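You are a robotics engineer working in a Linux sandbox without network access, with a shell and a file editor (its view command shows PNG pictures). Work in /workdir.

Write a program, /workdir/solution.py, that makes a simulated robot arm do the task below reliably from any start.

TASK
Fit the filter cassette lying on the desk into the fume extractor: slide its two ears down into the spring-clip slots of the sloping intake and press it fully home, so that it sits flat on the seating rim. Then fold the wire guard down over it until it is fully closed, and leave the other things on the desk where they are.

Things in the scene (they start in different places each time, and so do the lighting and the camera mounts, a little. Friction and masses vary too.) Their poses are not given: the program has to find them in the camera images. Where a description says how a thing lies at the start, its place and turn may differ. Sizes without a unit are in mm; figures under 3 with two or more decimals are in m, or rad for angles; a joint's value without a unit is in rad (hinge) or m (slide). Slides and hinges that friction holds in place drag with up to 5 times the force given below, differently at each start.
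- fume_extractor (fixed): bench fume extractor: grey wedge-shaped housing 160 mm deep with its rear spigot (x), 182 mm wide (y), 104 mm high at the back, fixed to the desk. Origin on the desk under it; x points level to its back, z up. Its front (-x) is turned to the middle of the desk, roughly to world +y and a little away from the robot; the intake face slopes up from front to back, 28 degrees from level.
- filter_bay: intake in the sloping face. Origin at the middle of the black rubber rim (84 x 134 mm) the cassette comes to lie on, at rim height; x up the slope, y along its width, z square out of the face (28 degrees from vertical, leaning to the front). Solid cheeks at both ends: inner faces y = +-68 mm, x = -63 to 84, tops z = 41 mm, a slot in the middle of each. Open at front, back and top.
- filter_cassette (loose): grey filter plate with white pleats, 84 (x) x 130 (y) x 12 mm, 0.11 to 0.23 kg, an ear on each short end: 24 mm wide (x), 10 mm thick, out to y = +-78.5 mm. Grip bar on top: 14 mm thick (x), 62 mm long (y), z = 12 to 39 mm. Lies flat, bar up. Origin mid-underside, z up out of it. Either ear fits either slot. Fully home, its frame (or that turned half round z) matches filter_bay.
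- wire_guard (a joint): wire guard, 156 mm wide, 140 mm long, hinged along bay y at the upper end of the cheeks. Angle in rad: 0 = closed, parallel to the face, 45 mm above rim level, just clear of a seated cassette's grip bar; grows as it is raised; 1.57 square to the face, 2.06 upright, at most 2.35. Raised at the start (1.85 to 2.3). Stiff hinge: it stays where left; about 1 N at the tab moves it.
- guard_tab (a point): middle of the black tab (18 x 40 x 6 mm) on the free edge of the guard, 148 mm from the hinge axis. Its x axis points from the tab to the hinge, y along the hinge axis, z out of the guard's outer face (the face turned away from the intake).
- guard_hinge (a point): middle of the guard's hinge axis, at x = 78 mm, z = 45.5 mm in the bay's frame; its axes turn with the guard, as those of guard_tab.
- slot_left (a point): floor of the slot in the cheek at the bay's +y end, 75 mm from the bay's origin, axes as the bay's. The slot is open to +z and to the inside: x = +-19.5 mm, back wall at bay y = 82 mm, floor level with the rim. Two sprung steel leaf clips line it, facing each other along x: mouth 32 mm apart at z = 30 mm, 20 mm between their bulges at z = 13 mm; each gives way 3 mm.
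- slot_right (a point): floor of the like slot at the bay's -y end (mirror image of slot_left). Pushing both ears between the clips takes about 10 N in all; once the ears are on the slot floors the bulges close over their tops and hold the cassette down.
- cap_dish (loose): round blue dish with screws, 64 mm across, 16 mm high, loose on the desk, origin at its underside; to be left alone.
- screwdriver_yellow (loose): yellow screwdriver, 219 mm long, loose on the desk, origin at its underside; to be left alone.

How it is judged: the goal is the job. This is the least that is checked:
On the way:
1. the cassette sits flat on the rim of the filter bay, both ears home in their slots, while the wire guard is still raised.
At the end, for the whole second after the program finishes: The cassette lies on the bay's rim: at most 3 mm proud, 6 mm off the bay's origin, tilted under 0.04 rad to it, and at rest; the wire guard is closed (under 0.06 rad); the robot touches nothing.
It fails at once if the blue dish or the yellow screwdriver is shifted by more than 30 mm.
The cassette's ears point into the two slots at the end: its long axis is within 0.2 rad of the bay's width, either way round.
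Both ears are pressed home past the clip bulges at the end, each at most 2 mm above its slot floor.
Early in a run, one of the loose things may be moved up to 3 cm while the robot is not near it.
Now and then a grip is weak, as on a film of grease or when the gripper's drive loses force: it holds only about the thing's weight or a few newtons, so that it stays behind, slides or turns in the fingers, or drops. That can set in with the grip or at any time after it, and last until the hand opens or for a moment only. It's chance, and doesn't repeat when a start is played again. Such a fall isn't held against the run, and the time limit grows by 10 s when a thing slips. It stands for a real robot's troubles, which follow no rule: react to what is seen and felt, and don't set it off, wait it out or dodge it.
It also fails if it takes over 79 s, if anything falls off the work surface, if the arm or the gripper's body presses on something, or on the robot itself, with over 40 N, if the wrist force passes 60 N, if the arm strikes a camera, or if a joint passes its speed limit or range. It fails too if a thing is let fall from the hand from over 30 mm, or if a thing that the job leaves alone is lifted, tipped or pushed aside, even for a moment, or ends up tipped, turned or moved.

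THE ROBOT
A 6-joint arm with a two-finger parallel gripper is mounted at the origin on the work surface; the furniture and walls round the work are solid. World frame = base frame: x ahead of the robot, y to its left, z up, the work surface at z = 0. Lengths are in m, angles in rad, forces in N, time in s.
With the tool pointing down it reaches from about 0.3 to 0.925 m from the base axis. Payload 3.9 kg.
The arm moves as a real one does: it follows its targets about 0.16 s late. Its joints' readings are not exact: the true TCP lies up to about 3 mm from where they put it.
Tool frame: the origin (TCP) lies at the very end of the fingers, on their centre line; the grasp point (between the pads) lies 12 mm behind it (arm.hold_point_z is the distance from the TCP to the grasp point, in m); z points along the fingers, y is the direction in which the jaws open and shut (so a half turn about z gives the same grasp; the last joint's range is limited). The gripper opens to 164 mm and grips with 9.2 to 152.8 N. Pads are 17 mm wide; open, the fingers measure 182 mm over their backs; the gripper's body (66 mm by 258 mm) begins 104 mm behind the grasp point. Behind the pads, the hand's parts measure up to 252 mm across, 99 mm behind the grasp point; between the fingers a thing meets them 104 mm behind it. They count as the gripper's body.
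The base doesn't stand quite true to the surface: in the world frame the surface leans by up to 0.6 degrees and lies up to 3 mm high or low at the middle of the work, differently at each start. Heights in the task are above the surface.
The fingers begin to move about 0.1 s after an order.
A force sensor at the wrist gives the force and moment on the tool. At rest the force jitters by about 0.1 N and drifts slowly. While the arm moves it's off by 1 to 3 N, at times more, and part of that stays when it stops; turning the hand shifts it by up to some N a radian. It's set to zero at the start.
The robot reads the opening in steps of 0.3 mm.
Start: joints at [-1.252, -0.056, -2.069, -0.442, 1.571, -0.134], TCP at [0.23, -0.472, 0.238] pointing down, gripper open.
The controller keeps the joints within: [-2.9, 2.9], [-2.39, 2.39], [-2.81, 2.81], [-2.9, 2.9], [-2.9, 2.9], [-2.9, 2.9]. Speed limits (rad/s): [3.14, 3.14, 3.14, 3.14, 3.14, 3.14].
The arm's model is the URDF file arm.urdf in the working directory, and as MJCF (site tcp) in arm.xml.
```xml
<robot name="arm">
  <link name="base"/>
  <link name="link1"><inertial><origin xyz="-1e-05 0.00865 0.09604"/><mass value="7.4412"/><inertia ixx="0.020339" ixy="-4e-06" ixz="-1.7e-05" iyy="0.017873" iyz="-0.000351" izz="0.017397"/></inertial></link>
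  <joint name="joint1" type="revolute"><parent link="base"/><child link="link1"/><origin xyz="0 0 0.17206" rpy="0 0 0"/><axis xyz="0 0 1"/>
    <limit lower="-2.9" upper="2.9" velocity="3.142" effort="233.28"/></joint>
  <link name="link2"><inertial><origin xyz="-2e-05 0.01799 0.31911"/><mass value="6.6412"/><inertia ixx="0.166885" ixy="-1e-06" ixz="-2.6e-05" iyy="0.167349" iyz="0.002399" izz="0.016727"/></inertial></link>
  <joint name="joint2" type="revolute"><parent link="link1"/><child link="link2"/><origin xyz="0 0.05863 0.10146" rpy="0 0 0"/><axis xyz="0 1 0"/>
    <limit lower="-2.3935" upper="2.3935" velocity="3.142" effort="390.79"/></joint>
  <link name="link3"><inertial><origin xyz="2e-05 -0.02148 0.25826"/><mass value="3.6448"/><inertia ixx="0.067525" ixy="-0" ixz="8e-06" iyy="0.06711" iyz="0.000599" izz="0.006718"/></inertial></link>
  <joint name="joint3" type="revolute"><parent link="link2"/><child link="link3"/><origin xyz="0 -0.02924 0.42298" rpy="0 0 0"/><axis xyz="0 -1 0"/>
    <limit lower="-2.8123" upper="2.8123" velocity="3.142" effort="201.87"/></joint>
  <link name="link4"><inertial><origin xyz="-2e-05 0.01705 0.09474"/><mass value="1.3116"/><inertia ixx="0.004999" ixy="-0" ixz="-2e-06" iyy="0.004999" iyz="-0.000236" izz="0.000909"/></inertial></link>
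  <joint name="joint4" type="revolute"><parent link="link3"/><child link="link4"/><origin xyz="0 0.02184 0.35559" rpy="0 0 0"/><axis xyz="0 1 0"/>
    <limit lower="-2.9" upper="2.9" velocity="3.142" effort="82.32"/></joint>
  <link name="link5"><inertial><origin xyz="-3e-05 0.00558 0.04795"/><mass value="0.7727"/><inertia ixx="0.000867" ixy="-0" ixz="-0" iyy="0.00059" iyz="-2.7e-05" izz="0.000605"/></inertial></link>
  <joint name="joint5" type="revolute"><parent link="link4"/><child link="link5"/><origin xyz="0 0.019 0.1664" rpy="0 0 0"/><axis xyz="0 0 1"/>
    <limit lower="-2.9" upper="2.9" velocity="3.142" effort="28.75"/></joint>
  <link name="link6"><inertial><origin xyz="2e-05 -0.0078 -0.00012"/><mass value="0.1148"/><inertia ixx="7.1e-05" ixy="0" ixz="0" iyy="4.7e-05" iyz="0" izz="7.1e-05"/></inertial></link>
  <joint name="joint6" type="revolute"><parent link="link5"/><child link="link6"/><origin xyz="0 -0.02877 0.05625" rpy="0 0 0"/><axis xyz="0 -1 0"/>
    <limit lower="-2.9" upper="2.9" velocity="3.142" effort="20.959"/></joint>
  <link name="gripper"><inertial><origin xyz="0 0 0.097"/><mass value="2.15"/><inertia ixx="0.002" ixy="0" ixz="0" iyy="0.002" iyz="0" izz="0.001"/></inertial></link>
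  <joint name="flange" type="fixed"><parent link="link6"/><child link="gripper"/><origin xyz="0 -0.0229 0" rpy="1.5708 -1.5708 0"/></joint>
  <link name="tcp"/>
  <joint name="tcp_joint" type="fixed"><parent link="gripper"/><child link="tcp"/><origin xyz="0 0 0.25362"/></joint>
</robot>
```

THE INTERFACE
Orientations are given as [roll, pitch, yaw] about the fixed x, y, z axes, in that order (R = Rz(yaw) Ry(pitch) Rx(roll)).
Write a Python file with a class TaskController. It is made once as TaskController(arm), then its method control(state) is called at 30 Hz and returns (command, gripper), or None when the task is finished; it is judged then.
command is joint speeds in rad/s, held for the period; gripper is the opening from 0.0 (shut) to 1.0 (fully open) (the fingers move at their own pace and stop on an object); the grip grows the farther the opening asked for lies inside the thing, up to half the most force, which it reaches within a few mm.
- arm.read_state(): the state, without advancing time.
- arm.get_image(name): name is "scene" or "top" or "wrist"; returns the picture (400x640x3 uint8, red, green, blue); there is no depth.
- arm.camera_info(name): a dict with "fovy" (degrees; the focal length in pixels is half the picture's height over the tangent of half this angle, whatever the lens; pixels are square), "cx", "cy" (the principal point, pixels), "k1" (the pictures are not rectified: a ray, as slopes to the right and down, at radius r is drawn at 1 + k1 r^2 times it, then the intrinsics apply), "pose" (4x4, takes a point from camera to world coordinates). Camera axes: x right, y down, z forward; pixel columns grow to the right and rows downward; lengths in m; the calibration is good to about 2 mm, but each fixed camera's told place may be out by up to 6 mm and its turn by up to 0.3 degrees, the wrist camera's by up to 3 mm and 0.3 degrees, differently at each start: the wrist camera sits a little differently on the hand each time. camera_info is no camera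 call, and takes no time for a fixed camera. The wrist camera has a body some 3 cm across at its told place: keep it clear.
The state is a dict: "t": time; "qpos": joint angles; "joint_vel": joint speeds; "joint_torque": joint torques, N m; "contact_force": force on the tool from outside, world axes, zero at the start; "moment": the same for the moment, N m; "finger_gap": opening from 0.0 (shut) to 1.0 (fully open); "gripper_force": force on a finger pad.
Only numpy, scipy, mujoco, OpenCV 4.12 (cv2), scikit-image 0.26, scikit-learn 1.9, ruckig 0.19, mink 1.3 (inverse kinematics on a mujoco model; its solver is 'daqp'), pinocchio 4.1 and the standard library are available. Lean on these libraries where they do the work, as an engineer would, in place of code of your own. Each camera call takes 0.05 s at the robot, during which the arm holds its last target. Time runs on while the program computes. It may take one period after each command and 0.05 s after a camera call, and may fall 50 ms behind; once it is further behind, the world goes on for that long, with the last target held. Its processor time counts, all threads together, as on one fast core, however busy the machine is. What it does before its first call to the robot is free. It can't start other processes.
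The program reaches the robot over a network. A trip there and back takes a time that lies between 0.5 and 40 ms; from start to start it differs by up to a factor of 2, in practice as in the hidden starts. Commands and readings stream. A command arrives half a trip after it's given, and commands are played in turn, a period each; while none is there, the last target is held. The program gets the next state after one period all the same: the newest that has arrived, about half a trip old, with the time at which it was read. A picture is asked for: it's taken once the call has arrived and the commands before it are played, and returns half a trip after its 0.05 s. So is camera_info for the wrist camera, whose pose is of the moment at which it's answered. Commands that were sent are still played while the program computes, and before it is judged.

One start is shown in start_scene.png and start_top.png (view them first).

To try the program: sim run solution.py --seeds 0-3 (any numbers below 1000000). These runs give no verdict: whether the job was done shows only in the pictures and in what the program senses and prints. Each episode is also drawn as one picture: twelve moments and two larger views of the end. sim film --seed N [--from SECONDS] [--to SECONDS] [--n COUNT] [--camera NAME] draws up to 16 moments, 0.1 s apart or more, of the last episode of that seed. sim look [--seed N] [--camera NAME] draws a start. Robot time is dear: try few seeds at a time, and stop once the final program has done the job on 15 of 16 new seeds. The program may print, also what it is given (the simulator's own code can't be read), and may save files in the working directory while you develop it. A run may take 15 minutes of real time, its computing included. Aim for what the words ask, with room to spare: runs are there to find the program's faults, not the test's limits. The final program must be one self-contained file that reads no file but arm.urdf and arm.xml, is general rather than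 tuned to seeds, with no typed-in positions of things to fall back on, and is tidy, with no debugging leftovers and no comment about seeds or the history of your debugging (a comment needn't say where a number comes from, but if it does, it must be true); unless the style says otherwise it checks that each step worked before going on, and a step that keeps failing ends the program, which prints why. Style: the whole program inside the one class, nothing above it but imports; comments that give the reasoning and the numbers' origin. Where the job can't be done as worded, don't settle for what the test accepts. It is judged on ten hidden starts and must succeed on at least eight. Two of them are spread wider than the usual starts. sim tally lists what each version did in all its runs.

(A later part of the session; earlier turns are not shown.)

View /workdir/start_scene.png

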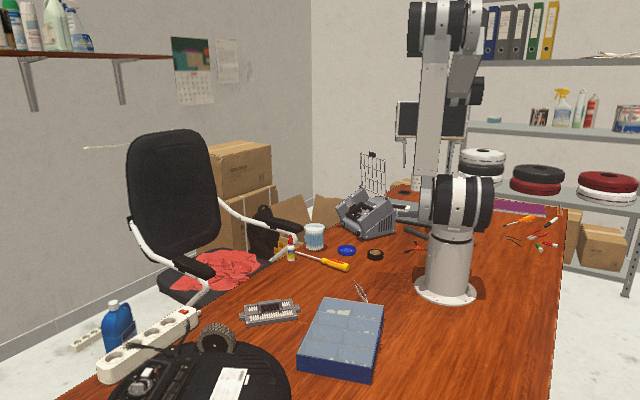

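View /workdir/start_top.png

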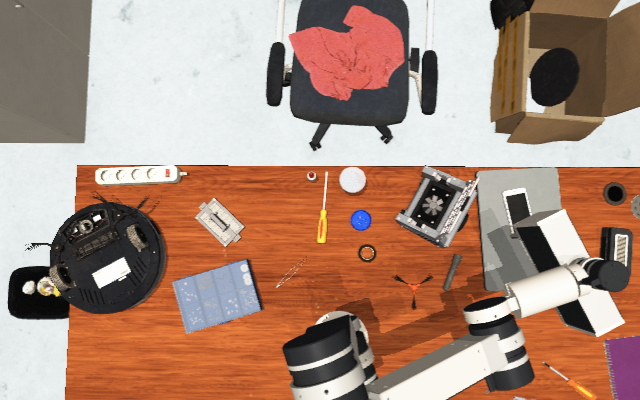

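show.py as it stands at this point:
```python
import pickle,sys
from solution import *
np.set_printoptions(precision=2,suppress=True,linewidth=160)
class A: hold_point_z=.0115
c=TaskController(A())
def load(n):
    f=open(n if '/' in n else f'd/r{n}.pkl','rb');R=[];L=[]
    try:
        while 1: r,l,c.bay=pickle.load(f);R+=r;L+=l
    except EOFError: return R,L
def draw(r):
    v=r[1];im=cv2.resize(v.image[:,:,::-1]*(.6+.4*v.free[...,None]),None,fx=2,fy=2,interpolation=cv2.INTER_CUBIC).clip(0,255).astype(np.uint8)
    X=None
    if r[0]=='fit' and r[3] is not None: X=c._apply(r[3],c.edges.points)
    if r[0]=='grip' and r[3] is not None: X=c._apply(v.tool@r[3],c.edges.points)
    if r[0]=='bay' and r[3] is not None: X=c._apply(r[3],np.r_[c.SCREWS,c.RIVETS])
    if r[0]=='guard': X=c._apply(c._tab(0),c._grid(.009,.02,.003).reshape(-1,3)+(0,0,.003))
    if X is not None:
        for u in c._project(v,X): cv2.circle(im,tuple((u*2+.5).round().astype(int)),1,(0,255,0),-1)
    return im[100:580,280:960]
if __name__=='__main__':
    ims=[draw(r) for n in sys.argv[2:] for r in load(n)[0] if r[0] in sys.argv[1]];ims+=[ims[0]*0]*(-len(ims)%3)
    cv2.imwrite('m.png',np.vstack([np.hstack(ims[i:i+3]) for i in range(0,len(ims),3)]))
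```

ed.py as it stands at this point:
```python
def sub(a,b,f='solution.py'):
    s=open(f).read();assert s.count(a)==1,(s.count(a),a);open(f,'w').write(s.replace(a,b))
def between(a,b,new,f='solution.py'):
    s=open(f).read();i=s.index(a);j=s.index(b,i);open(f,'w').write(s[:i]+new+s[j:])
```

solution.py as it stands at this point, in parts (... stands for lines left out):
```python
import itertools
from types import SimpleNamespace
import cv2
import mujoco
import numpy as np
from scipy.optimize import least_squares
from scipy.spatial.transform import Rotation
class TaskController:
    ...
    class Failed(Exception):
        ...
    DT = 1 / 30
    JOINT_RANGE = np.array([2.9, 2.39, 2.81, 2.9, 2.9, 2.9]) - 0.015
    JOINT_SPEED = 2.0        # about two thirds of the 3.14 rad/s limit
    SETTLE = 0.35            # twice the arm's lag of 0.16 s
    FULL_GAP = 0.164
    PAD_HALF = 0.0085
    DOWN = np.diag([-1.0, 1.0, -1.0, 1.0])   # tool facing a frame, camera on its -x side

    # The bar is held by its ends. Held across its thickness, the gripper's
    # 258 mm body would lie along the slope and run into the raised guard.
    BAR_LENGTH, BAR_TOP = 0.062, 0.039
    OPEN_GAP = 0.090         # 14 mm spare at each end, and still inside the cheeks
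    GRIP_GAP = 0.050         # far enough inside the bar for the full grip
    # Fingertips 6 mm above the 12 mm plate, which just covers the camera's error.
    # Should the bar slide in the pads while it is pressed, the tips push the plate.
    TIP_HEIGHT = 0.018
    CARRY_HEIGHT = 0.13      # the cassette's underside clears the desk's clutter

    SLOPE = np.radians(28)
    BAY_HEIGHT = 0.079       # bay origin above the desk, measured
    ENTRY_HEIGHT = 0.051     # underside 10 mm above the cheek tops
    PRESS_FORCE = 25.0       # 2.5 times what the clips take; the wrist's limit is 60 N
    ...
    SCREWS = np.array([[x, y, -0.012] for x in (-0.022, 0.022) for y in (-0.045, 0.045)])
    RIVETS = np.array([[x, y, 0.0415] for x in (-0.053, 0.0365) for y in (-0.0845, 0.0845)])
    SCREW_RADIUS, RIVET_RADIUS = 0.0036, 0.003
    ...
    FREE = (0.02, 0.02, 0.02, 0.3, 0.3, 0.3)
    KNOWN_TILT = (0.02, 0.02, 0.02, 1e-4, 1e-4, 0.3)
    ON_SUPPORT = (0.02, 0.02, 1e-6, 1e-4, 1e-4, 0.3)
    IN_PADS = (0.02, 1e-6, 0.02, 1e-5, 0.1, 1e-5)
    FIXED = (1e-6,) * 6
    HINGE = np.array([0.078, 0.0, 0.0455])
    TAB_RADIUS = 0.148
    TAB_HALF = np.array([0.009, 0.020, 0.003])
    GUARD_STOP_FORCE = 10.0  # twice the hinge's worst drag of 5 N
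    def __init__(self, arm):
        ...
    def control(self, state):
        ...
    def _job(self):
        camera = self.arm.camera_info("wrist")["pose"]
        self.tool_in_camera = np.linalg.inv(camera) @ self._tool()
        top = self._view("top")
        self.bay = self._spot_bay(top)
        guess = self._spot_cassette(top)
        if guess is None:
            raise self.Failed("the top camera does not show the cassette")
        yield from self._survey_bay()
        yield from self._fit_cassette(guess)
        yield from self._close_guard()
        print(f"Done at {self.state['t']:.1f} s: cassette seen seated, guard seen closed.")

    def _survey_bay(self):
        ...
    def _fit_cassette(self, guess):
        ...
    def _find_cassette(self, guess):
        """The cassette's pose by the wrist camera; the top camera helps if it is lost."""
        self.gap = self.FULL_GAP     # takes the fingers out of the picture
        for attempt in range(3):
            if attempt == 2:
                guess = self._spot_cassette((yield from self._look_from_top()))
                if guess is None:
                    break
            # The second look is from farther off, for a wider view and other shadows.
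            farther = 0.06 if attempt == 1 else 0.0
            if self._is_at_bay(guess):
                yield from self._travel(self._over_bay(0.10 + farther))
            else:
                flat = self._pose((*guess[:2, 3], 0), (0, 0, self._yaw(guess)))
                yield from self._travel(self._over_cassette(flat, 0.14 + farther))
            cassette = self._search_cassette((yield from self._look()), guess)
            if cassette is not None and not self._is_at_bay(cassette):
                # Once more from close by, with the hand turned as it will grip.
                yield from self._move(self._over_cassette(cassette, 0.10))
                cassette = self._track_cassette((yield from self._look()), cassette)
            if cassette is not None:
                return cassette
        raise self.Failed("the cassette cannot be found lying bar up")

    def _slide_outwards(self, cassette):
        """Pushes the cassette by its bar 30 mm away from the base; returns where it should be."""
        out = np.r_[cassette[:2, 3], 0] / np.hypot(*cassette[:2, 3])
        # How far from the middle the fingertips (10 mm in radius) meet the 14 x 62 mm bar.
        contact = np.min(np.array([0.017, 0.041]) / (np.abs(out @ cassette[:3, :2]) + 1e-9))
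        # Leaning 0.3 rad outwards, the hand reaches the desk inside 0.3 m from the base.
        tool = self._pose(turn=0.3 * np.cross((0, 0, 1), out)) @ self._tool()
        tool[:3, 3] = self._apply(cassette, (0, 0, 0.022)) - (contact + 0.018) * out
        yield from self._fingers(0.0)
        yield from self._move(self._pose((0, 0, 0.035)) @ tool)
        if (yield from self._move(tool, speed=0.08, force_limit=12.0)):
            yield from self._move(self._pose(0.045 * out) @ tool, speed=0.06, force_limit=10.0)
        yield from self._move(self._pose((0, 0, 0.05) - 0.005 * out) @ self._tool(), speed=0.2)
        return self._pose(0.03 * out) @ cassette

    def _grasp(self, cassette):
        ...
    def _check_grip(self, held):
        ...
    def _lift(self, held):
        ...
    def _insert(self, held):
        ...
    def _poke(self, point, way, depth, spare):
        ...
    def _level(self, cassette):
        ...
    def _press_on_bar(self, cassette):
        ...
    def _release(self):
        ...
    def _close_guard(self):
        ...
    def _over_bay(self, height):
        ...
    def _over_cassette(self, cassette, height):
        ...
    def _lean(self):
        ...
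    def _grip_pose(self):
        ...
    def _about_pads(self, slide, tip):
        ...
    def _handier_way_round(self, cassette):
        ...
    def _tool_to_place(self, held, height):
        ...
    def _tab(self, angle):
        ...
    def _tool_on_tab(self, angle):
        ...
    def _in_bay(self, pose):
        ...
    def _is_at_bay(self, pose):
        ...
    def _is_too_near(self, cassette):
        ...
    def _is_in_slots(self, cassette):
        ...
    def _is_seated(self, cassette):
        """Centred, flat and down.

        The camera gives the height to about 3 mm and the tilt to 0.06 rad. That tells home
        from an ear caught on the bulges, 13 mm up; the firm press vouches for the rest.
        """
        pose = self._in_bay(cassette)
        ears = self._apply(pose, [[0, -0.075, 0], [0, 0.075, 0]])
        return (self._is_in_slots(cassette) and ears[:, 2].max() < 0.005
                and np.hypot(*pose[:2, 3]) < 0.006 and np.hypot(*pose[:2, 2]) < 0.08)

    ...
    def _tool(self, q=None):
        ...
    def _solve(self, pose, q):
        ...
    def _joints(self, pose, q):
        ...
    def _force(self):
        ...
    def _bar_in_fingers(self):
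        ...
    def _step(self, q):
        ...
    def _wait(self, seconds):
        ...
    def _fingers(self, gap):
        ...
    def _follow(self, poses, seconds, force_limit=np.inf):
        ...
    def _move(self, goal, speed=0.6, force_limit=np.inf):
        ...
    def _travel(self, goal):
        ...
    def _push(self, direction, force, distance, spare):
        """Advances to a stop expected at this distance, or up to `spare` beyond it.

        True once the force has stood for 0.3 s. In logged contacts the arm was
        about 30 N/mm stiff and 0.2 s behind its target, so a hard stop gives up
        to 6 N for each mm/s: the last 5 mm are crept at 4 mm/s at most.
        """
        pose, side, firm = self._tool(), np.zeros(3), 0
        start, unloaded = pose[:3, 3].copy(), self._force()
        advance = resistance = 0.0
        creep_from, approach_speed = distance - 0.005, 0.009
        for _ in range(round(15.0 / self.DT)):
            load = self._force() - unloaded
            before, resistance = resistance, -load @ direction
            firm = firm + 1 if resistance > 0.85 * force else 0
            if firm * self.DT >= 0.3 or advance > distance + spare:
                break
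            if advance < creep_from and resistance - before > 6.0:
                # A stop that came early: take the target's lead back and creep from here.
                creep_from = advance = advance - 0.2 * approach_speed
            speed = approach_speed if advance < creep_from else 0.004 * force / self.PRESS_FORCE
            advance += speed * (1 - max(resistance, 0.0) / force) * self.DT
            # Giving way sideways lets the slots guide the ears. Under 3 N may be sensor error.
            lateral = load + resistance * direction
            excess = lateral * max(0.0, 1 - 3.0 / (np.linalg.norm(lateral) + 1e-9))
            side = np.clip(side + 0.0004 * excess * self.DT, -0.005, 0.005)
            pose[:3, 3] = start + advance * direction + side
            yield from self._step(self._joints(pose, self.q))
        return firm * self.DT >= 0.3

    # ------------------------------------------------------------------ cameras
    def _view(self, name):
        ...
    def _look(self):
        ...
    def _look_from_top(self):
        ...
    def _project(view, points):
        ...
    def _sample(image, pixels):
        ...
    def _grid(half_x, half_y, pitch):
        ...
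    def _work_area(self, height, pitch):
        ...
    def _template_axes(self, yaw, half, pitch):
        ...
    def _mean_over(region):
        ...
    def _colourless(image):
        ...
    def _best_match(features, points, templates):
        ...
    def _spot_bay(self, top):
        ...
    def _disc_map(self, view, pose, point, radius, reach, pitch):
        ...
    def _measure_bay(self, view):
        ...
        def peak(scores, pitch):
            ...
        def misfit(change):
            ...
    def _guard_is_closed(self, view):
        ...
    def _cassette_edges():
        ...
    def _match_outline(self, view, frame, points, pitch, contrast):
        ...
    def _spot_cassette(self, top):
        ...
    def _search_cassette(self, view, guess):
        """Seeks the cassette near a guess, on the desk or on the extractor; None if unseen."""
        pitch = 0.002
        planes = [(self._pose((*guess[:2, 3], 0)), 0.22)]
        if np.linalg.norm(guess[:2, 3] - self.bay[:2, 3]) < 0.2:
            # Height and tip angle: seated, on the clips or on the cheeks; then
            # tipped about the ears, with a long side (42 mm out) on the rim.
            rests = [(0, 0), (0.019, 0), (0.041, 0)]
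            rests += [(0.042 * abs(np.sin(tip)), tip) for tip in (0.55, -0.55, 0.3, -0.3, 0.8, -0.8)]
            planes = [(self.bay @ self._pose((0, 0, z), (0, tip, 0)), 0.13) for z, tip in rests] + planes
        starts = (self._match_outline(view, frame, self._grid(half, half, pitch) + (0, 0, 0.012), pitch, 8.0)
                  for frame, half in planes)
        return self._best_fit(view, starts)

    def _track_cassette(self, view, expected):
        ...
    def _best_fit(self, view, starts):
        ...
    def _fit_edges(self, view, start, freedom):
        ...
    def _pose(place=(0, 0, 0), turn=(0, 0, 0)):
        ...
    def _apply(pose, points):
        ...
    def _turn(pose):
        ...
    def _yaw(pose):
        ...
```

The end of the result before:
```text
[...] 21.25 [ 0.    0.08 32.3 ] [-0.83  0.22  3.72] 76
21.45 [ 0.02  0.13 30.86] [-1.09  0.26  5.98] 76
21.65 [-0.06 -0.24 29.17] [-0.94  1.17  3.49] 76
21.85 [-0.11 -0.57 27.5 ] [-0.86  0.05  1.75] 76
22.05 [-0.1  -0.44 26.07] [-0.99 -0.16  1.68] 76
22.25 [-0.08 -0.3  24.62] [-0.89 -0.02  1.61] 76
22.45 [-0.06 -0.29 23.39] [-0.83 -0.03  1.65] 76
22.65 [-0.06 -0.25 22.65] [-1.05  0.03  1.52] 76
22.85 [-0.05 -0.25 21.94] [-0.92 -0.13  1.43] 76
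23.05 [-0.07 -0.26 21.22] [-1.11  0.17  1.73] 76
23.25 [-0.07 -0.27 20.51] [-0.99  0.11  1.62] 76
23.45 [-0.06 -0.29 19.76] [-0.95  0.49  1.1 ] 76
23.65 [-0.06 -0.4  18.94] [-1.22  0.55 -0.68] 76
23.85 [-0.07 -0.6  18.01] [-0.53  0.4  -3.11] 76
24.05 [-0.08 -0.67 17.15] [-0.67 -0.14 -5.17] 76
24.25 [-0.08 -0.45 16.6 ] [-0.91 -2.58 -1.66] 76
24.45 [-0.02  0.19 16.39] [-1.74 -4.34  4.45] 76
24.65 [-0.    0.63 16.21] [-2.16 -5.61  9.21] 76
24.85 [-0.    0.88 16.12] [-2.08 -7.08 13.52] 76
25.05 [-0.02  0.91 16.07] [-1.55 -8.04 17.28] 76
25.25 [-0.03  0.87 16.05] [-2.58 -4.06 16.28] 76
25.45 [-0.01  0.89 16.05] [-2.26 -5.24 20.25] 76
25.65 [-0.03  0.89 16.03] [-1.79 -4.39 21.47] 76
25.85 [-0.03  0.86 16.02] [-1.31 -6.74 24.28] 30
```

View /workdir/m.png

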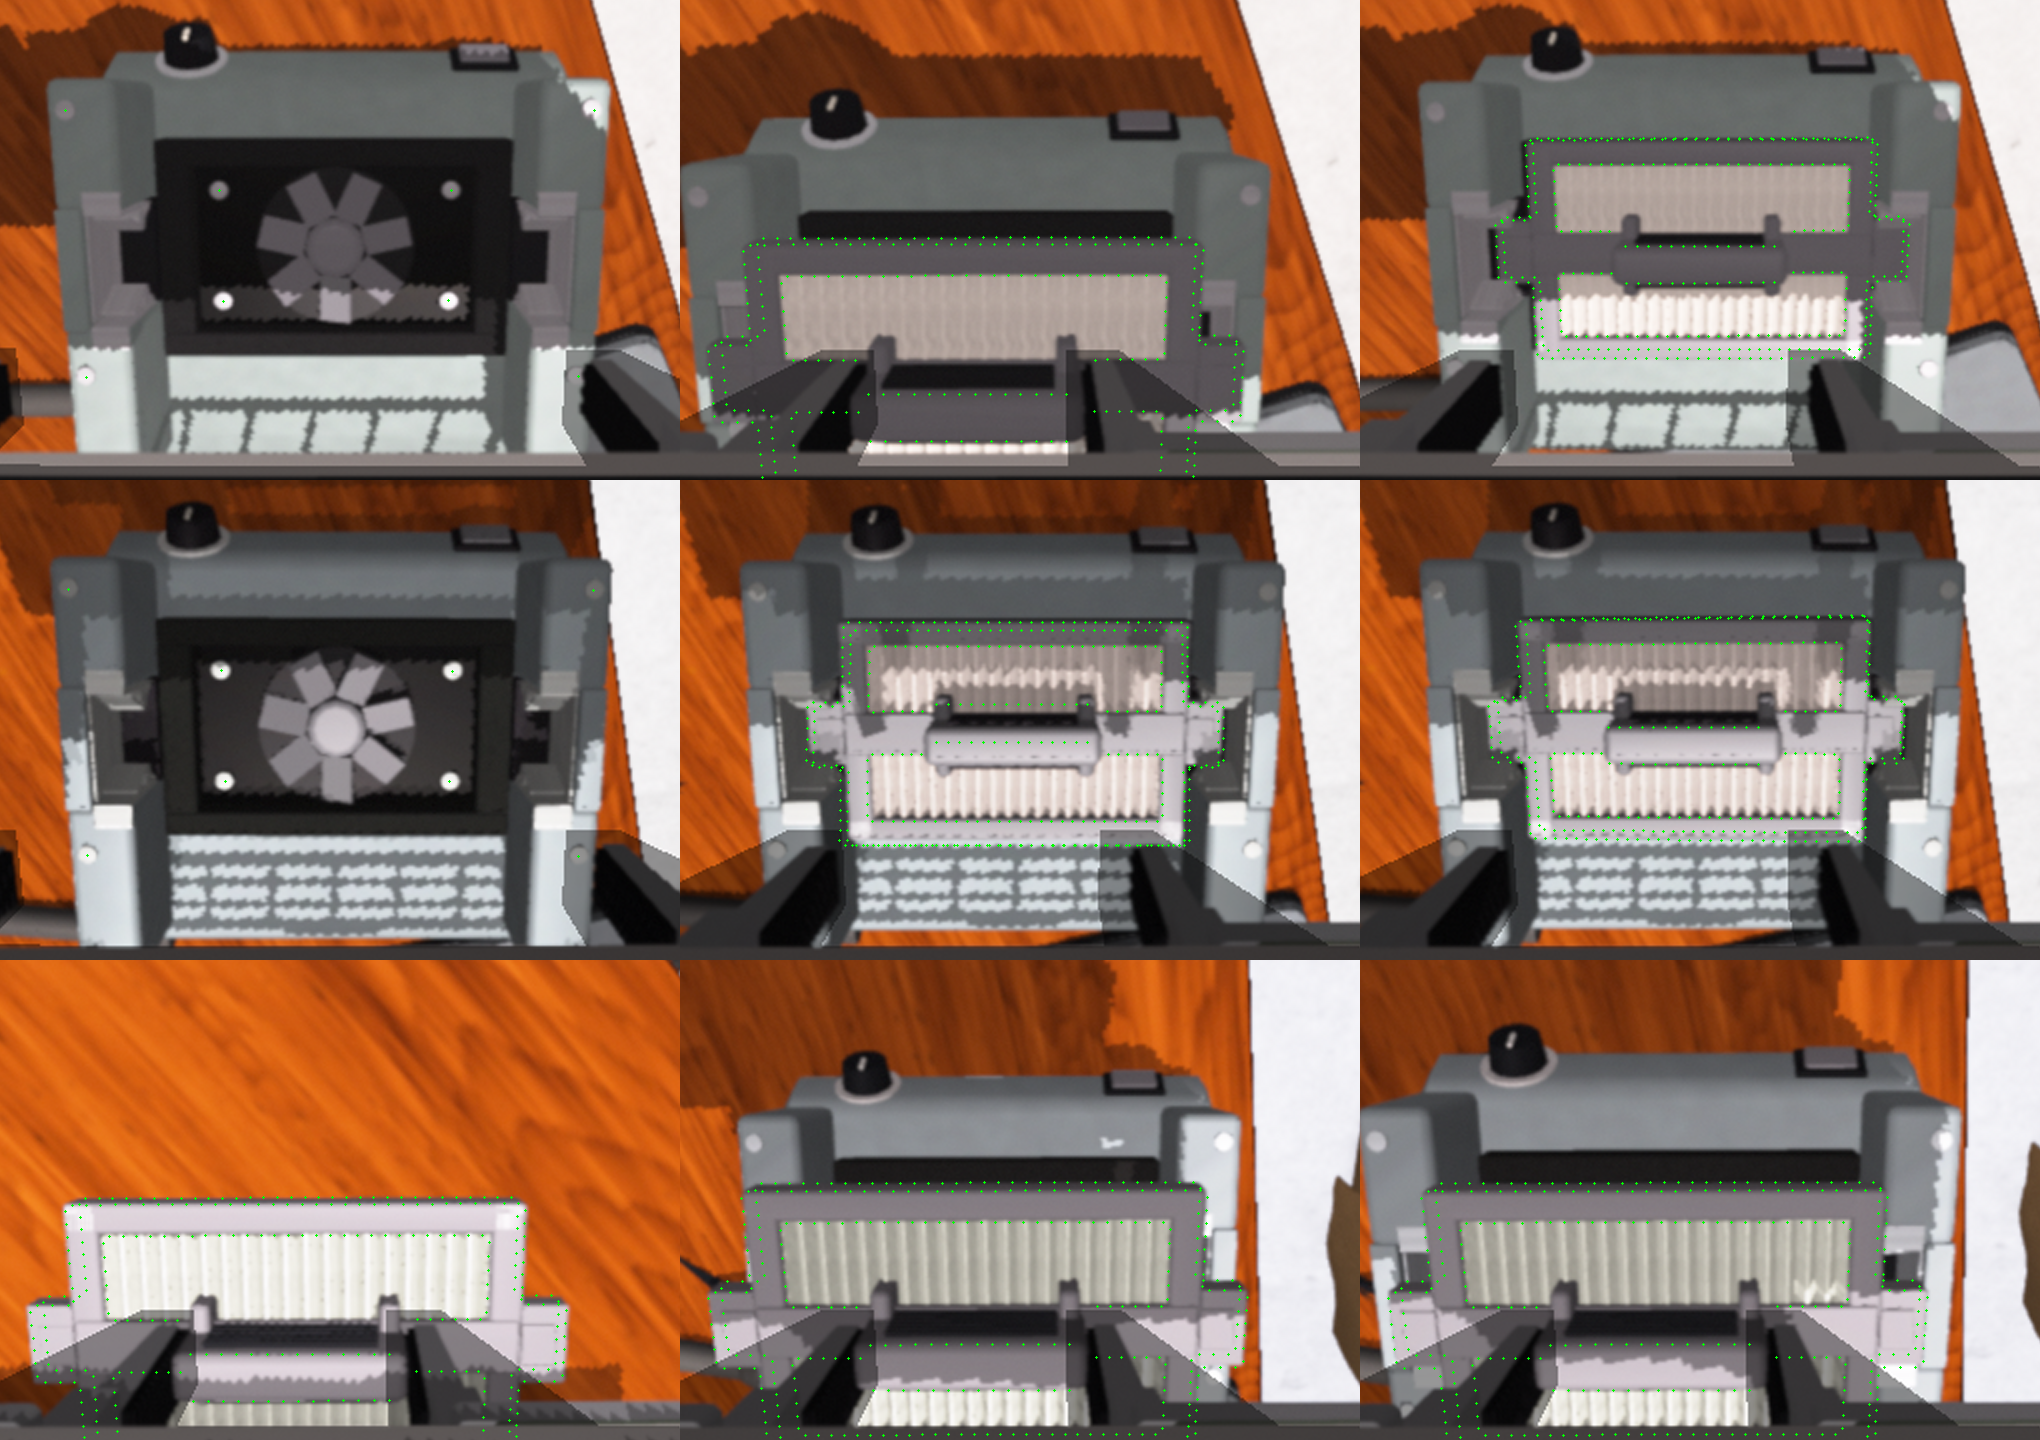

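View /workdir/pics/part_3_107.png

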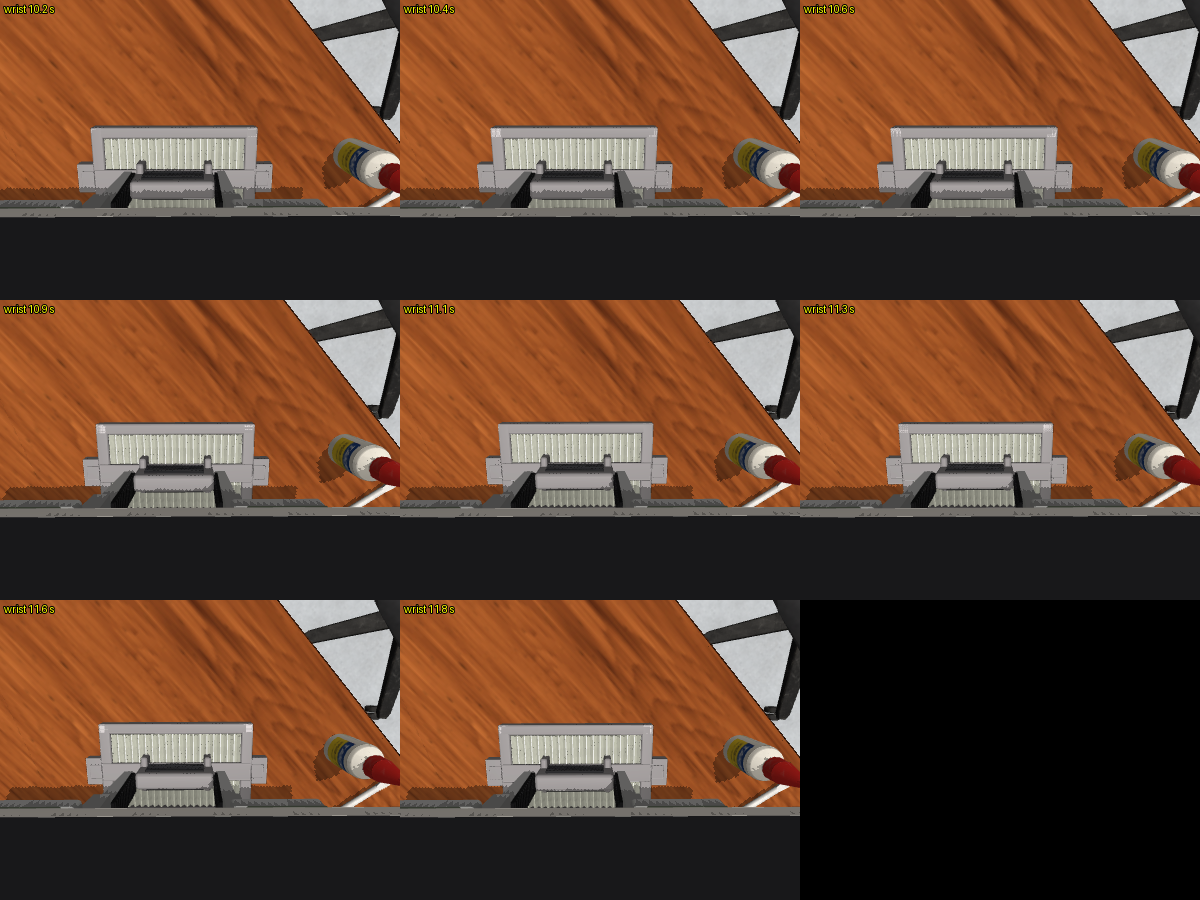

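```bash
cd /workdir; python3 - <<'E'
from show import *
import glob
for n in sorted(glob.glob('d/r*.pkl')):
    R,L=load(n);o=[]
    for r in R:
        if r[0]=='fit' and r[3] is not None and c._is_at_bay(r[3]):
            s=[c._fit_edges(r[1],c.bay@c._pose((0,0,z)),c.ON_SUPPORT)[0] for z in (-.003,0,.007,.013,.019)]
            w=[c._fit_edges(r[1],c.bay@c._pose((0,0,.005),(a,0,0)),c.ON_SUPPORT)[0] for a in (-.087,.087)]
            print(n,'%5.1f'%(c._in_bay(r[3])[2,3]*1e3),np.array(s),np.array(w))
E
```

```text
d/r0290.pkl  -2.8 [0.94 0.77 0.76 0.64 0.44] [0.81 0.79]
d/r0290.pkl  -2.8 [0.86 0.78 0.71 0.66 0.44] [0.75 0.77]
d/r1014.pkl   0.0 [0.8  0.88 0.6  0.57 0.52] [0.69 0.7 ]
d/r2452.pkl  -0.1 [0.82 0.85 0.72 0.44 0.4 ] [0.69 0.7 ]
d/r2452.pkl  -0.8 [0.74 0.81 0.69 0.46 0.39] [0.63 0.68]
d/r3119.pkl  22.1 [0.51 0.49 0.44 0.35 0.46] [0.42 0.44]
d/r3119.pkl  10.9 [0.6  0.76 0.7  0.76 0.56] [0.67 0.69]
d/r3119.pkl  -1.5 [0.83 0.68 0.68 0.59 0.45] [0.65 0.64]
d/r3325.pkl  -0.1 [0.71 0.73 0.58 0.63 0.57] [0.68 0.7 ]
d/r3325.pkl   4.0 [0.8  0.73 0.61 0.65 0.57] [0.69 0.69]
d/r3325.pkl   2.9 [0.77 0.93 0.65 0.65 0.59] [0.72 0.75]
d/r3325.pkl   2.5 [0.81 0.88 0.6  0.65 0.57] [0.66 0.71]
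d/r3325.pkl   4.0 [0.8  0.75 0.58 0.65 0.58] [0.65 0.69]
d/r3325.pkl   3.1 [0.73 0.93 0.66 0.65 0.6 ] [0.71 0.76]
d/r3325.pkl   2.9 [0.81 0.87 0.6  0.65 0.58] [0.66 0.69]
d/r3686.pkl  -1.7 [0.82 0.82 0.59 0.42 0.42] [0.64 0.68]
d/r3686.pkl  -1.7 [0.81 0.86 0.66 0.5  0.47] [0.73 0.74]
d/r3686.pkl  -2.1 [0.78 0.84 0.62 0.57 0.48] [0.67 0.67]
d/r4950.pkl  -3.0 [0.78 0.7  0.62 0.36 0.56] [0.64 0.56]
d/r4950.pkl  -1.4 [0.8  0.78 0.66 0.61 0.57] [0.65 0.59]
d/r4950.pkl  -1.9 [0.77 0.82 0.66 0.58 0.49] [0.72 0.7 ]
d/r4950.pkl  -1.7 [0.8  0.79 0.6  0.58 0.52] [0.73 0.72]
d/r4950.pkl  -1.6 [0.79 0.81 0.65 0.58 0.53] [0.71 0.6 ]
d/r4950.pkl  -2.0 [0.81 0.77 0.58 0.57 0.51] [0.72 0.63]
d/r4950.pkl  -2.8 [0.78 0.8  0.59 0.59 0.52] [0.74 0.64]
d/r6860.pkl  -1.2 [0.81 0.81 0.64 0.52 0.42] [0.75 0.73]
d/r6860.pkl  -2.1 [0.85 0.81 0.62 0.5  0.46] [0.71 0.8 ]
d/r7678.pkl  -8.3 [0.78 0.73 0.57 0.52 0.56] [0.7  0.64]
d/r7678.pkl  -8.5 [0.78 0.64 0.62 0.53 0.58] [0.63 0.6 ]
d/r8712.pkl  -1.2 [0.79 0.81 0.64 0.48 0.48] [0.67 0.71]
d/r8712.pkl  -2.3 [0.78 0.64 0.6  0.53 0.44] [0.6  0.57]
d/r9115.pkl  -0.9 [0.71 0.91 0.7  0.54 0.49] [0.78 0.74]
d/r9115.pkl  -1.2 [0.73 0.92 0.7  0.55 0.53] [0.77 0.73]
```

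```bash
cd /workdir; python3 - <<'E'
from ed import *
sub('''            # Height and tip angle: seated''','''            # Among the bay's many edges a free fit may invent a tilt, so home is tried first.
            # In sample pictures it scored over 0.7 when true, and 0.5 with the cassette tipped.
            score, home = max((self._fit_edges(view, self.bay @ self._pose((0, 0, z)), self.ON_SUPPORT)
                               for z in (0, -0.003)), key=lambda fit: fit[0])
            if score > 0.66:
                return home
            # Height and tip angle: seated''')
sub('''        """Centred, flat and down.

        The camera gives the height to about 3 mm and the tilt to 0.06 rad. That tells home
        from an ear caught on the bulges, 13 mm up; the firm press vouches for the rest.''','''        """Centred, flat and down, as far as the camera can tell.

        It gives height and tilt only roughly, hence the wide limits; the last
        millimetres are vouched for by the press on the bar.''')
sub('''        return firm * self.DT >= 0.3

''','''        # Easing off keeps the sprung arm from jumping forwards when the fingers open.
        for _ in range(round(1.0 / self.DT)):
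            if -(self._force() - unloaded) @ direction < 0.4 * force:
                break
            pose[:3, 3] -= 0.003 * self.DT * direction
            yield from self._step(self._joints(pose, self.q))
        return firm * self.DT >= 0.3

''')
sub("# Fingertips 6 mm above the 12 mm plate, which just covers the camera's error.","# Fingertips 8 mm above the 12 mm plate: the camera has read it up to 5 mm too low.")
sub("TIP_HEIGHT = 0.018","TIP_HEIGHT = 0.020")
sub("cassette seen seated, guard seen closed.","cassette seated and guard closed, both felt and seen.")
sub("# Leaning 0.3 rad outwards, the hand reaches the desk inside 0.3 m from the base.","# Leaning outwards, the hand reaches the desk as near as 0.3 m from the base.")
sub('''        self.gap = self.FULL_GAP     # takes the fingers out of the picture
''','''        self.gap = self.FULL_GAP     # takes the fingers out of the way of the view
''')
E
python3 mkdev.py; for s in 102 105; do sim run dev.py --seeds $s | grep -v '\] bay'; done
```

```text
seed 102: ran (48.22 s, 0.62 s of it while the program computed)
  peaks (forces smoothed over 0.04 s; joint_speed as a share of its limit): {'wrist_N': 23.98, 'joint_speed': 0.44}
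  printed:
    d/r2452.pkl
      [6.9] fit n=2 best 0.96 last 0.93 world [ 399.1  329.1   -4.5   -0.     0.  2391.3]
      [8.0] fit n=2 best 0.95 last 0.83 world [ 399.2  328.8   -4.9   -0.     0.  2391.3]
      [11.7] grip unmoved 0.83 best 0.83 [  0.2   0.7 -20.4  -1.3   0.3  -0.1] gf 76 
      [15.1] grip unmoved 0.78 best 0.78 [  0.2   0.7 -20.4  -1.3   0.3  -0.1] gf 76 
      [16.5] grip unmoved 0.80 best 0.80 [  0.2   0.7 -20.4  -1.3   0.3  -0.1] gf 76 
      [26.5] push True [ 0.1  0.5 18.3] [-0.8  8.1  9.4]
      [33.9] push True [ 0.6  0.7 41.9] [-2.3  7.9  9.5]
      [45.2] push True [-69.4   0.3  54.8] [-1.4  3.3  3.7]
    Done at 46.8 s: cassette seated and guard closed, both felt and seen.
    q3min -2.46
seed 102 drawn, picture: /workdir/pics/film_31_102.png
1 run
seed 105: ran (46.31 s, 0.68 s of it while the program computed)
  peaks (forces smoothed over 0.04 s; joint_speed as a share of its limit): {'wrist_N': 29.6, 'joint_speed': 0.58}
  printed:
    d/r3325.pkl
      [7.0] fit n=2 best 0.98 last 0.98 world [322.7 329.6   1.6  -0.    0.  329.5]
      [8.0] fit n=2 best 0.92 last 0.91 world [322.6 329.8   1.1   0.    0.  329.4]
      [11.6] grip unmoved 0.87 best 0.87 [  0.2   3.7 -20.3   0.4  -1.    3.8] gf 76 
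      [14.7] grip unmoved 0.80 best 0.80 [  0.2   3.7 -20.3   0.4  -1.    3.8] gf 76 
      [16.1] grip unmoved 0.79 best 0.79 [  0.2   3.7 -20.3   0.4  -1.    3.8] gf 76 
      [25.2] push True [ 0.1 -3.7 19.8] [-2.5  6.8  8.7]
      [31.2] push True [ 1.  -0.9 39.8] [-1.5  0.9  7.7]
      [43.3] push True [-69.4   0.1  52.8] [-1.   2.5  3.7]
    Done at 44.9 s: cassette seated and guard closed, both felt and seen.
    q3min -2.54
seed 105 drawn, picture: /workdir/pics/film_32_105.png
1 run
```

```bash
cd /workdir; sim run solution.py --seeds 200-207
```

```text
seed 200: ran (48.42 s, 0.71 s of it while the program computed)
  peaks (forces smoothed over 0.04 s; joint_speed as a share of its limit): {'wrist_N': 24.11, 'joint_speed': 0.5}
  printed:
    Done at 47.0 s: cassette seated and guard closed, both felt and seen.
seed 201: ran (46.52 s, 0.65 s of it while the program computed)
  peaks (forces smoothed over 0.04 s; joint_speed as a share of its limit): {'wrist_N': 26.87, 'joint_speed': 0.49}
  printed:
    Done at 45.1 s: cassette seated and guard closed, both felt and seen.
seed 202: ran (46.14 s, 0.86 s of it while the program computed)
  peaks (forces smoothed over 0.04 s; joint_speed as a share of its limit): {'wrist_N': 27.23, 'joint_speed': 0.5}
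  printed:
    Done at 44.7 s: cassette seated and guard closed, both felt and seen.
seed 203: ran (43.81 s, 0.81 s of it while the program computed)
  peaks (forces smoothed over 0.04 s; joint_speed as a share of its limit): {'wrist_N': 26.35, 'joint_speed': 0.45}
  printed:
    Done at 42.4 s: cassette seated and guard closed, both felt and seen.
seed 204: ran (46.71 s, 0.65 s of it while the program computed)
  peaks (forces smoothed over 0.04 s; joint_speed as a share of its limit): {'wrist_N': 24.68, 'joint_speed': 0.56}
  printed:
    Done at 45.3 s: cassette seated and guard closed, both felt and seen.
seed 205: ran (47.82 s, 0.59 s of it while the program computed)
  peaks (forces smoothed over 0.04 s; joint_speed as a share of its limit): {'wrist_N': 26.62, 'joint_speed': 0.43}
  printed:
    Done at 46.4 s: cassette seated and guard closed, both felt and seen.
seed 206: ran (46.29 s, 0.64 s of it while the program computed)
  peaks (forces smoothed over 0.04 s; joint_speed as a share of its limit): {'wrist_N': 26.73, 'joint_speed': 0.44}
  printed:
    Done at 44.9 s: cassette seated and guard closed, both felt and seen.
seed 207: ran (48.53 s, 1.13 s of it while the program computed)
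  peaks (forces smoothed over 0.04 s; joint_speed as a share of its limit): {'wrist_N': 26.89, 'joint_speed': 0.52}
  printed:
    Done at 47.1 s: cassette seated and guard closed, both felt and seen.
seed 200 drawn, picture: /workdir/pics/film_40_200.png
seed 201 drawn, picture: /workdir/pics/film_40_201.png
seed 202 drawn, picture: /workdir/pics/film_40_202.png
seed 203 drawn, picture: /workdir/pics/film_40_203.png
seed 204 drawn, picture: /workdir/pics/film_40_204.png
seed 205 drawn, picture: /workdir/pics/film_40_205.png
seed 206 drawn, picture: /workdir/pics/film_40_206.png
seed 207 drawn, picture: /workdir/pics/film_40_207.png
8 run
```

```bash
cd /workdir; sim run solution.py --seeds 208-215 | grep -v drawn; python3 - <<'E'
import cv2,glob,numpy as np
ims=[cv2.resize(cv2.imread(glob.glob(f'pics/film_*_{s}.png')[0])[675:],None,fx=.55,fy=.55,interpolation=cv2.INTER_AREA) for s in range(200,216)];ims+=[ims[0]*0]*2
cv2.imwrite('m.png',np.vstack([np.hstack(ims[i:i+3]) for i in range(0,18,3)]))
E
```

View /workdir/m.png

```text
seed 208: ran (48.58 s, 0.67 s of it while the program computed)
  peaks (forces smoothed over 0.04 s; joint_speed as a share of its limit): {'wrist_N': 29.63, 'joint_speed': 0.51}
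  printed:
    Done at 47.1 s: cassette seated and guard closed, both felt and seen.
seed 209: ran (54.09 s, 0.68 s of it while the program computed)
  peaks (forces smoothed over 0.04 s; joint_speed as a share of its limit): {'wrist_N': 55.49, 'joint_speed': 0.58}
  printed:
    Done at 52.7 s: cassette seated and guard closed, both felt and seen.
seed 210: ran (48.56 s, 0.66 s of it while the program computed)
  peaks (forces smoothed over 0.04 s; joint_speed as a share of its limit): {'wrist_N': 27.56, 'joint_speed': 0.51}
  printed:
    Done at 47.1 s: cassette seated and guard closed, both felt and seen.
seed 211: ran (47.47 s, 0.64 s of it while the program computed)
  peaks (forces smoothed over 0.04 s; joint_speed as a share of its limit): {'wrist_N': 26.96, 'joint_speed': 0.51}
  printed:
    Done at 46.0 s: cassette seated and guard closed, both felt and seen.
seed 212: ran (48.74 s, 0.82 s of it while the program computed)
  peaks (forces smoothed over 0.04 s; joint_speed as a share of its limit): {'wrist_N': 27.0, 'joint_speed': 0.54}
  printed:
    Done at 47.4 s: cassette seated and guard closed, both felt and seen.
seed 213: ran (48.59 s, 0.66 s of it while the program computed)
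  peaks (forces smoothed over 0.04 s; joint_speed as a share of its limit): {'wrist_N': 29.44, 'joint_speed': 0.61}
  printed:
    Done at 47.2 s: cassette seated and guard closed, both felt and seen.
seed 214: ran (46.13 s, 0.68 s of it while the program computed)
  peaks (forces smoothed over 0.04 s; joint_speed as a share of its limit): {'wrist_N': 29.09, 'joint_speed': 0.48}
  printed:
    Done at 44.7 s: cassette seated and guard closed, both felt and seen.
seed 215: ran (54.12 s, 1.08 s of it while the program computed)
  peaks (forces smoothed over 0.04 s; joint_speed as a share of its limit): {'wrist_N': 26.56, 'joint_speed': 0.49}
  printed:
    12.0 s: the cassette shifted in the fingers as it was lifted; trying again
    Done at 52.7 s: cassette seated and guard closed, both felt and seen.
8 run
```

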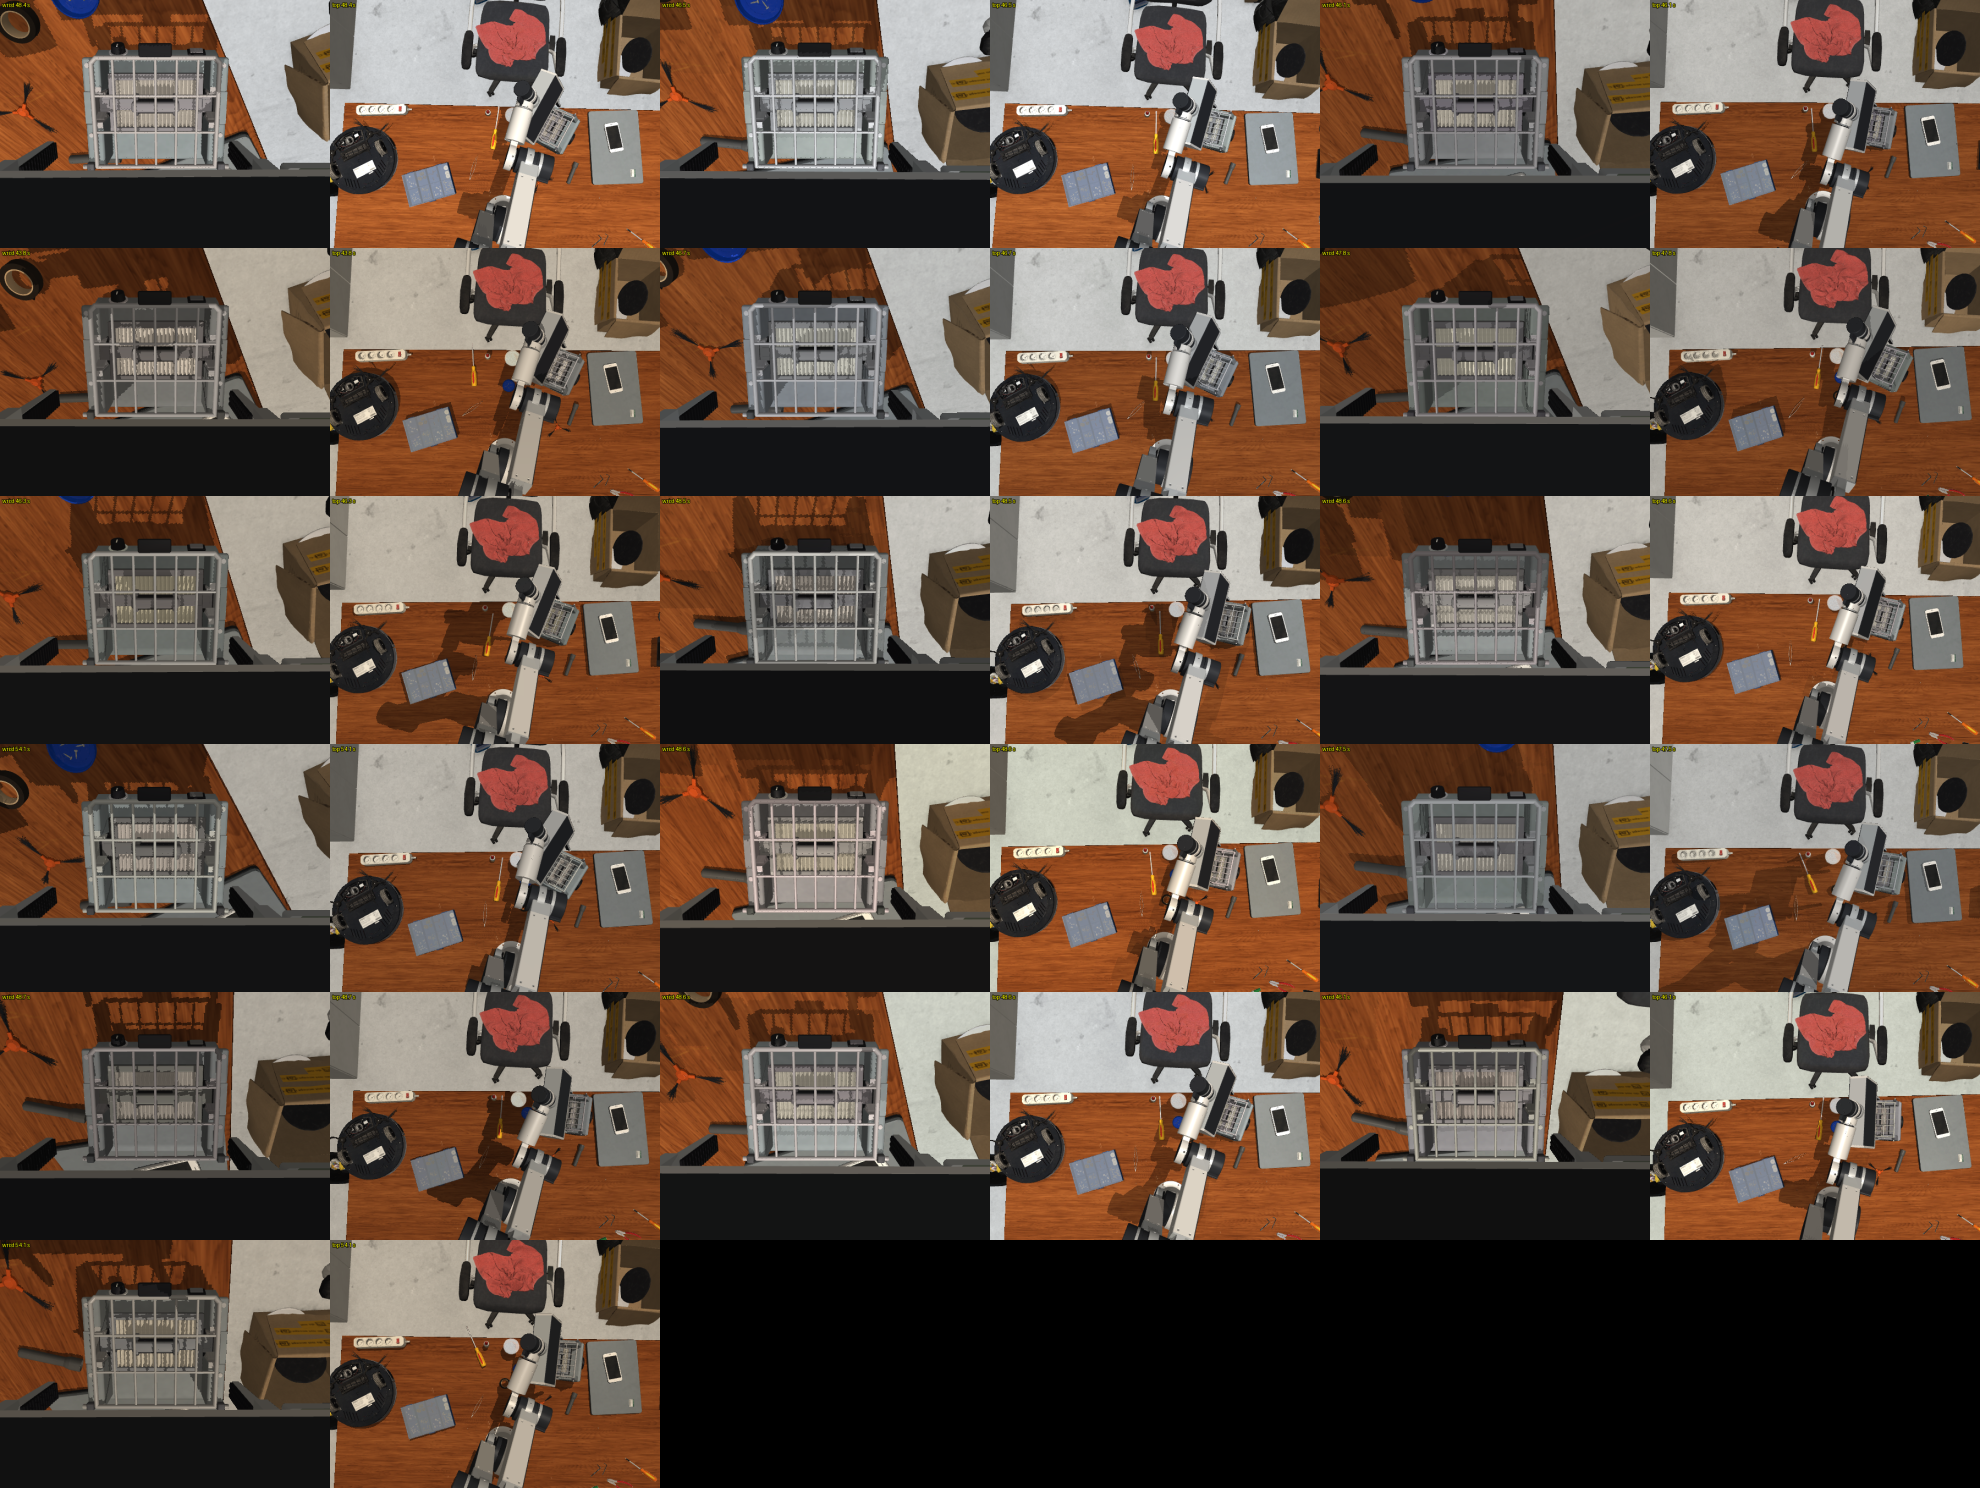

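```bash
cd /workdir; sim film --seed 209 --from 15 --to 41 --n 16 --camera wrist; cp $(ls -t pics/part_*209.png|head -1) m.png; sim tally solution.py
```

View /workdir/m.png

```text
picture: /workdir/pics/part_4_209.png
versions 1-2: 2 runs
version 3, dev.py: 1 runs, on seeds 1; peak wrist force 64 N, highest fall 0 mm, largest shift of a thing to be left alone 0 mm
version 4, dev.py: 2 runs, on seeds 1,20; peak wrist force 33 N, highest fall 0 mm, largest shift of a thing to be left alone 0 mm
version 5, dev.py: 4 runs, on seeds 10-13; peak wrist force 48 N, highest fall 0 mm, largest shift of a thing to be left alone 0 mm
version 6, dev.py: 6 runs, on seeds 14-19; peak wrist force 5 N, highest fall 0 mm, largest shift of a thing to be left alone 0 mm
version 7, dev.py: 1 runs, on seeds 14; peak wrist force 26 N, highest fall 0 mm, largest shift of a thing to be left alone 0 mm
version 8, inj.py: 1 runs, on seeds 19; peak wrist force 72 N, highest fall 6 mm, largest shift of a thing to be left alone 0 mm
version 9, inj.py: 1 runs, on seeds 16; peak wrist force 22 N, highest fall 0 mm, largest shift of a thing to be left alone 0 mm
version 10, inj.py: 1 runs, on seeds 19; peak wrist force 30 N, highest fall 6 mm, largest shift of a thing to be left alone 0 mm
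version 11, solution.py: 8 runs, on seeds 100-107; peak wrist force 46 N, highest fall 0 mm, largest shift of a thing to be left alone 0 mm
version 12, dev.py: 3 runs, on seeds 102,105,107; peak wrist force 38 N, highest fall 0 mm, largest shift of a thing to be left alone 0 mm
version 13, dev.py: 2 runs, on seeds 102,105; peak wrist force 30 N, highest fall 0 mm, largest shift of a thing to be left alone 0 mm
version 14, solution.py as it stands: 16 runs, on seeds 200-215; peak wrist force 56 N, highest fall 0 mm, largest shift of a thing to be left alone 0 mm
```

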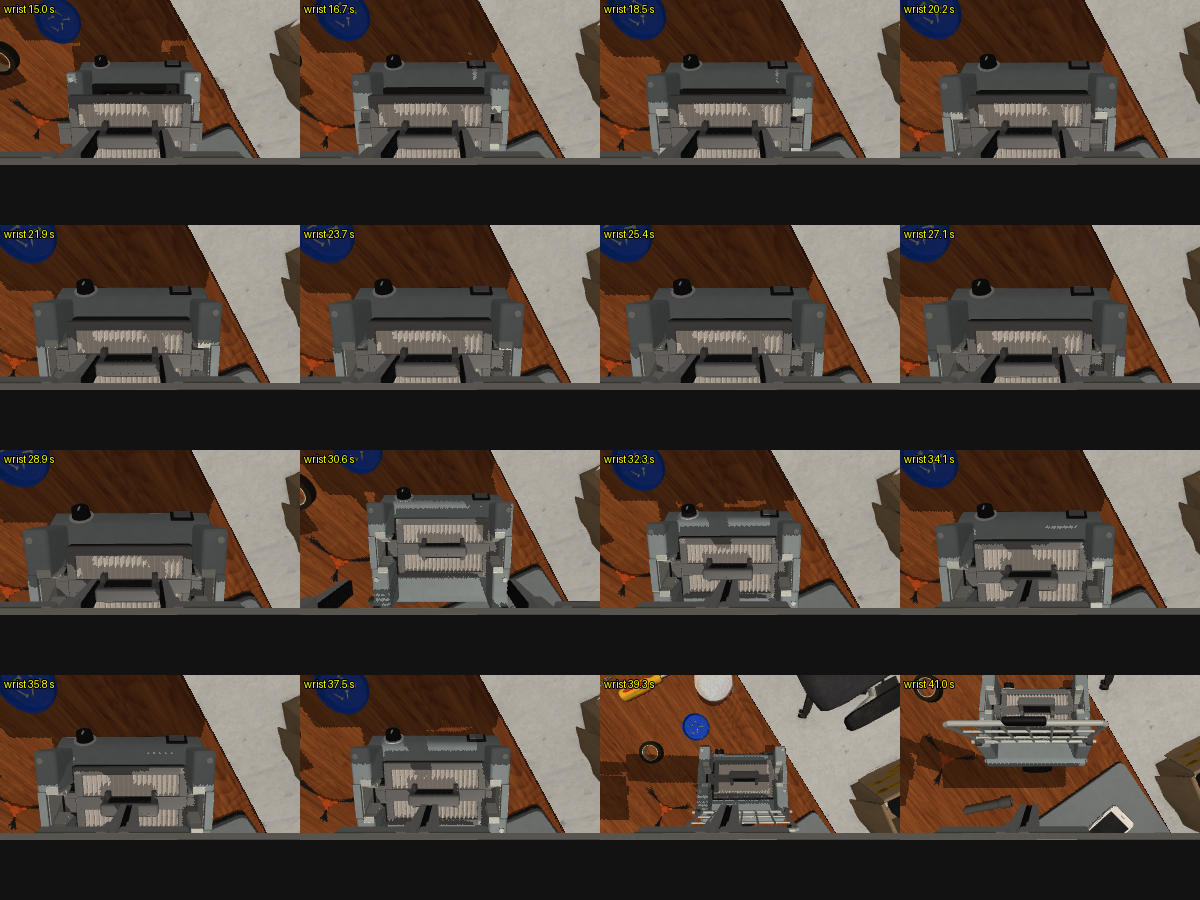

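```bash
cd /workdir; rm -rf d __pycache__ t.py t[2-6].py ed.py show.py mkdev.py dev.py inj.py inj_near.py inj_stay.py probe0.py probe1.py m.png m2.png; ls; sed -n 1,12p solution.py; grep -n -i 'seed\|pickle\|open(' solution.py; sim tally solution.py | tail -1
```

```text
arm.urdf
arm.xml
pics
solution.py
start_scene.png
start_top.png
import itertools
from types import SimpleNamespace

import cv2
import mujoco
import numpy as np
from scipy.optimize import least_squares
from scipy.spatial.transform import Rotation


class TaskController:
    """Fits the filter cassette into the fume extractor and closes the guard.
version 14, solution.py as it stands: 16 runs, on seeds 200-215; peak wrist force 56 N, highest fall 0 mm, largest shift of a thing to be left alone 0 mm
```

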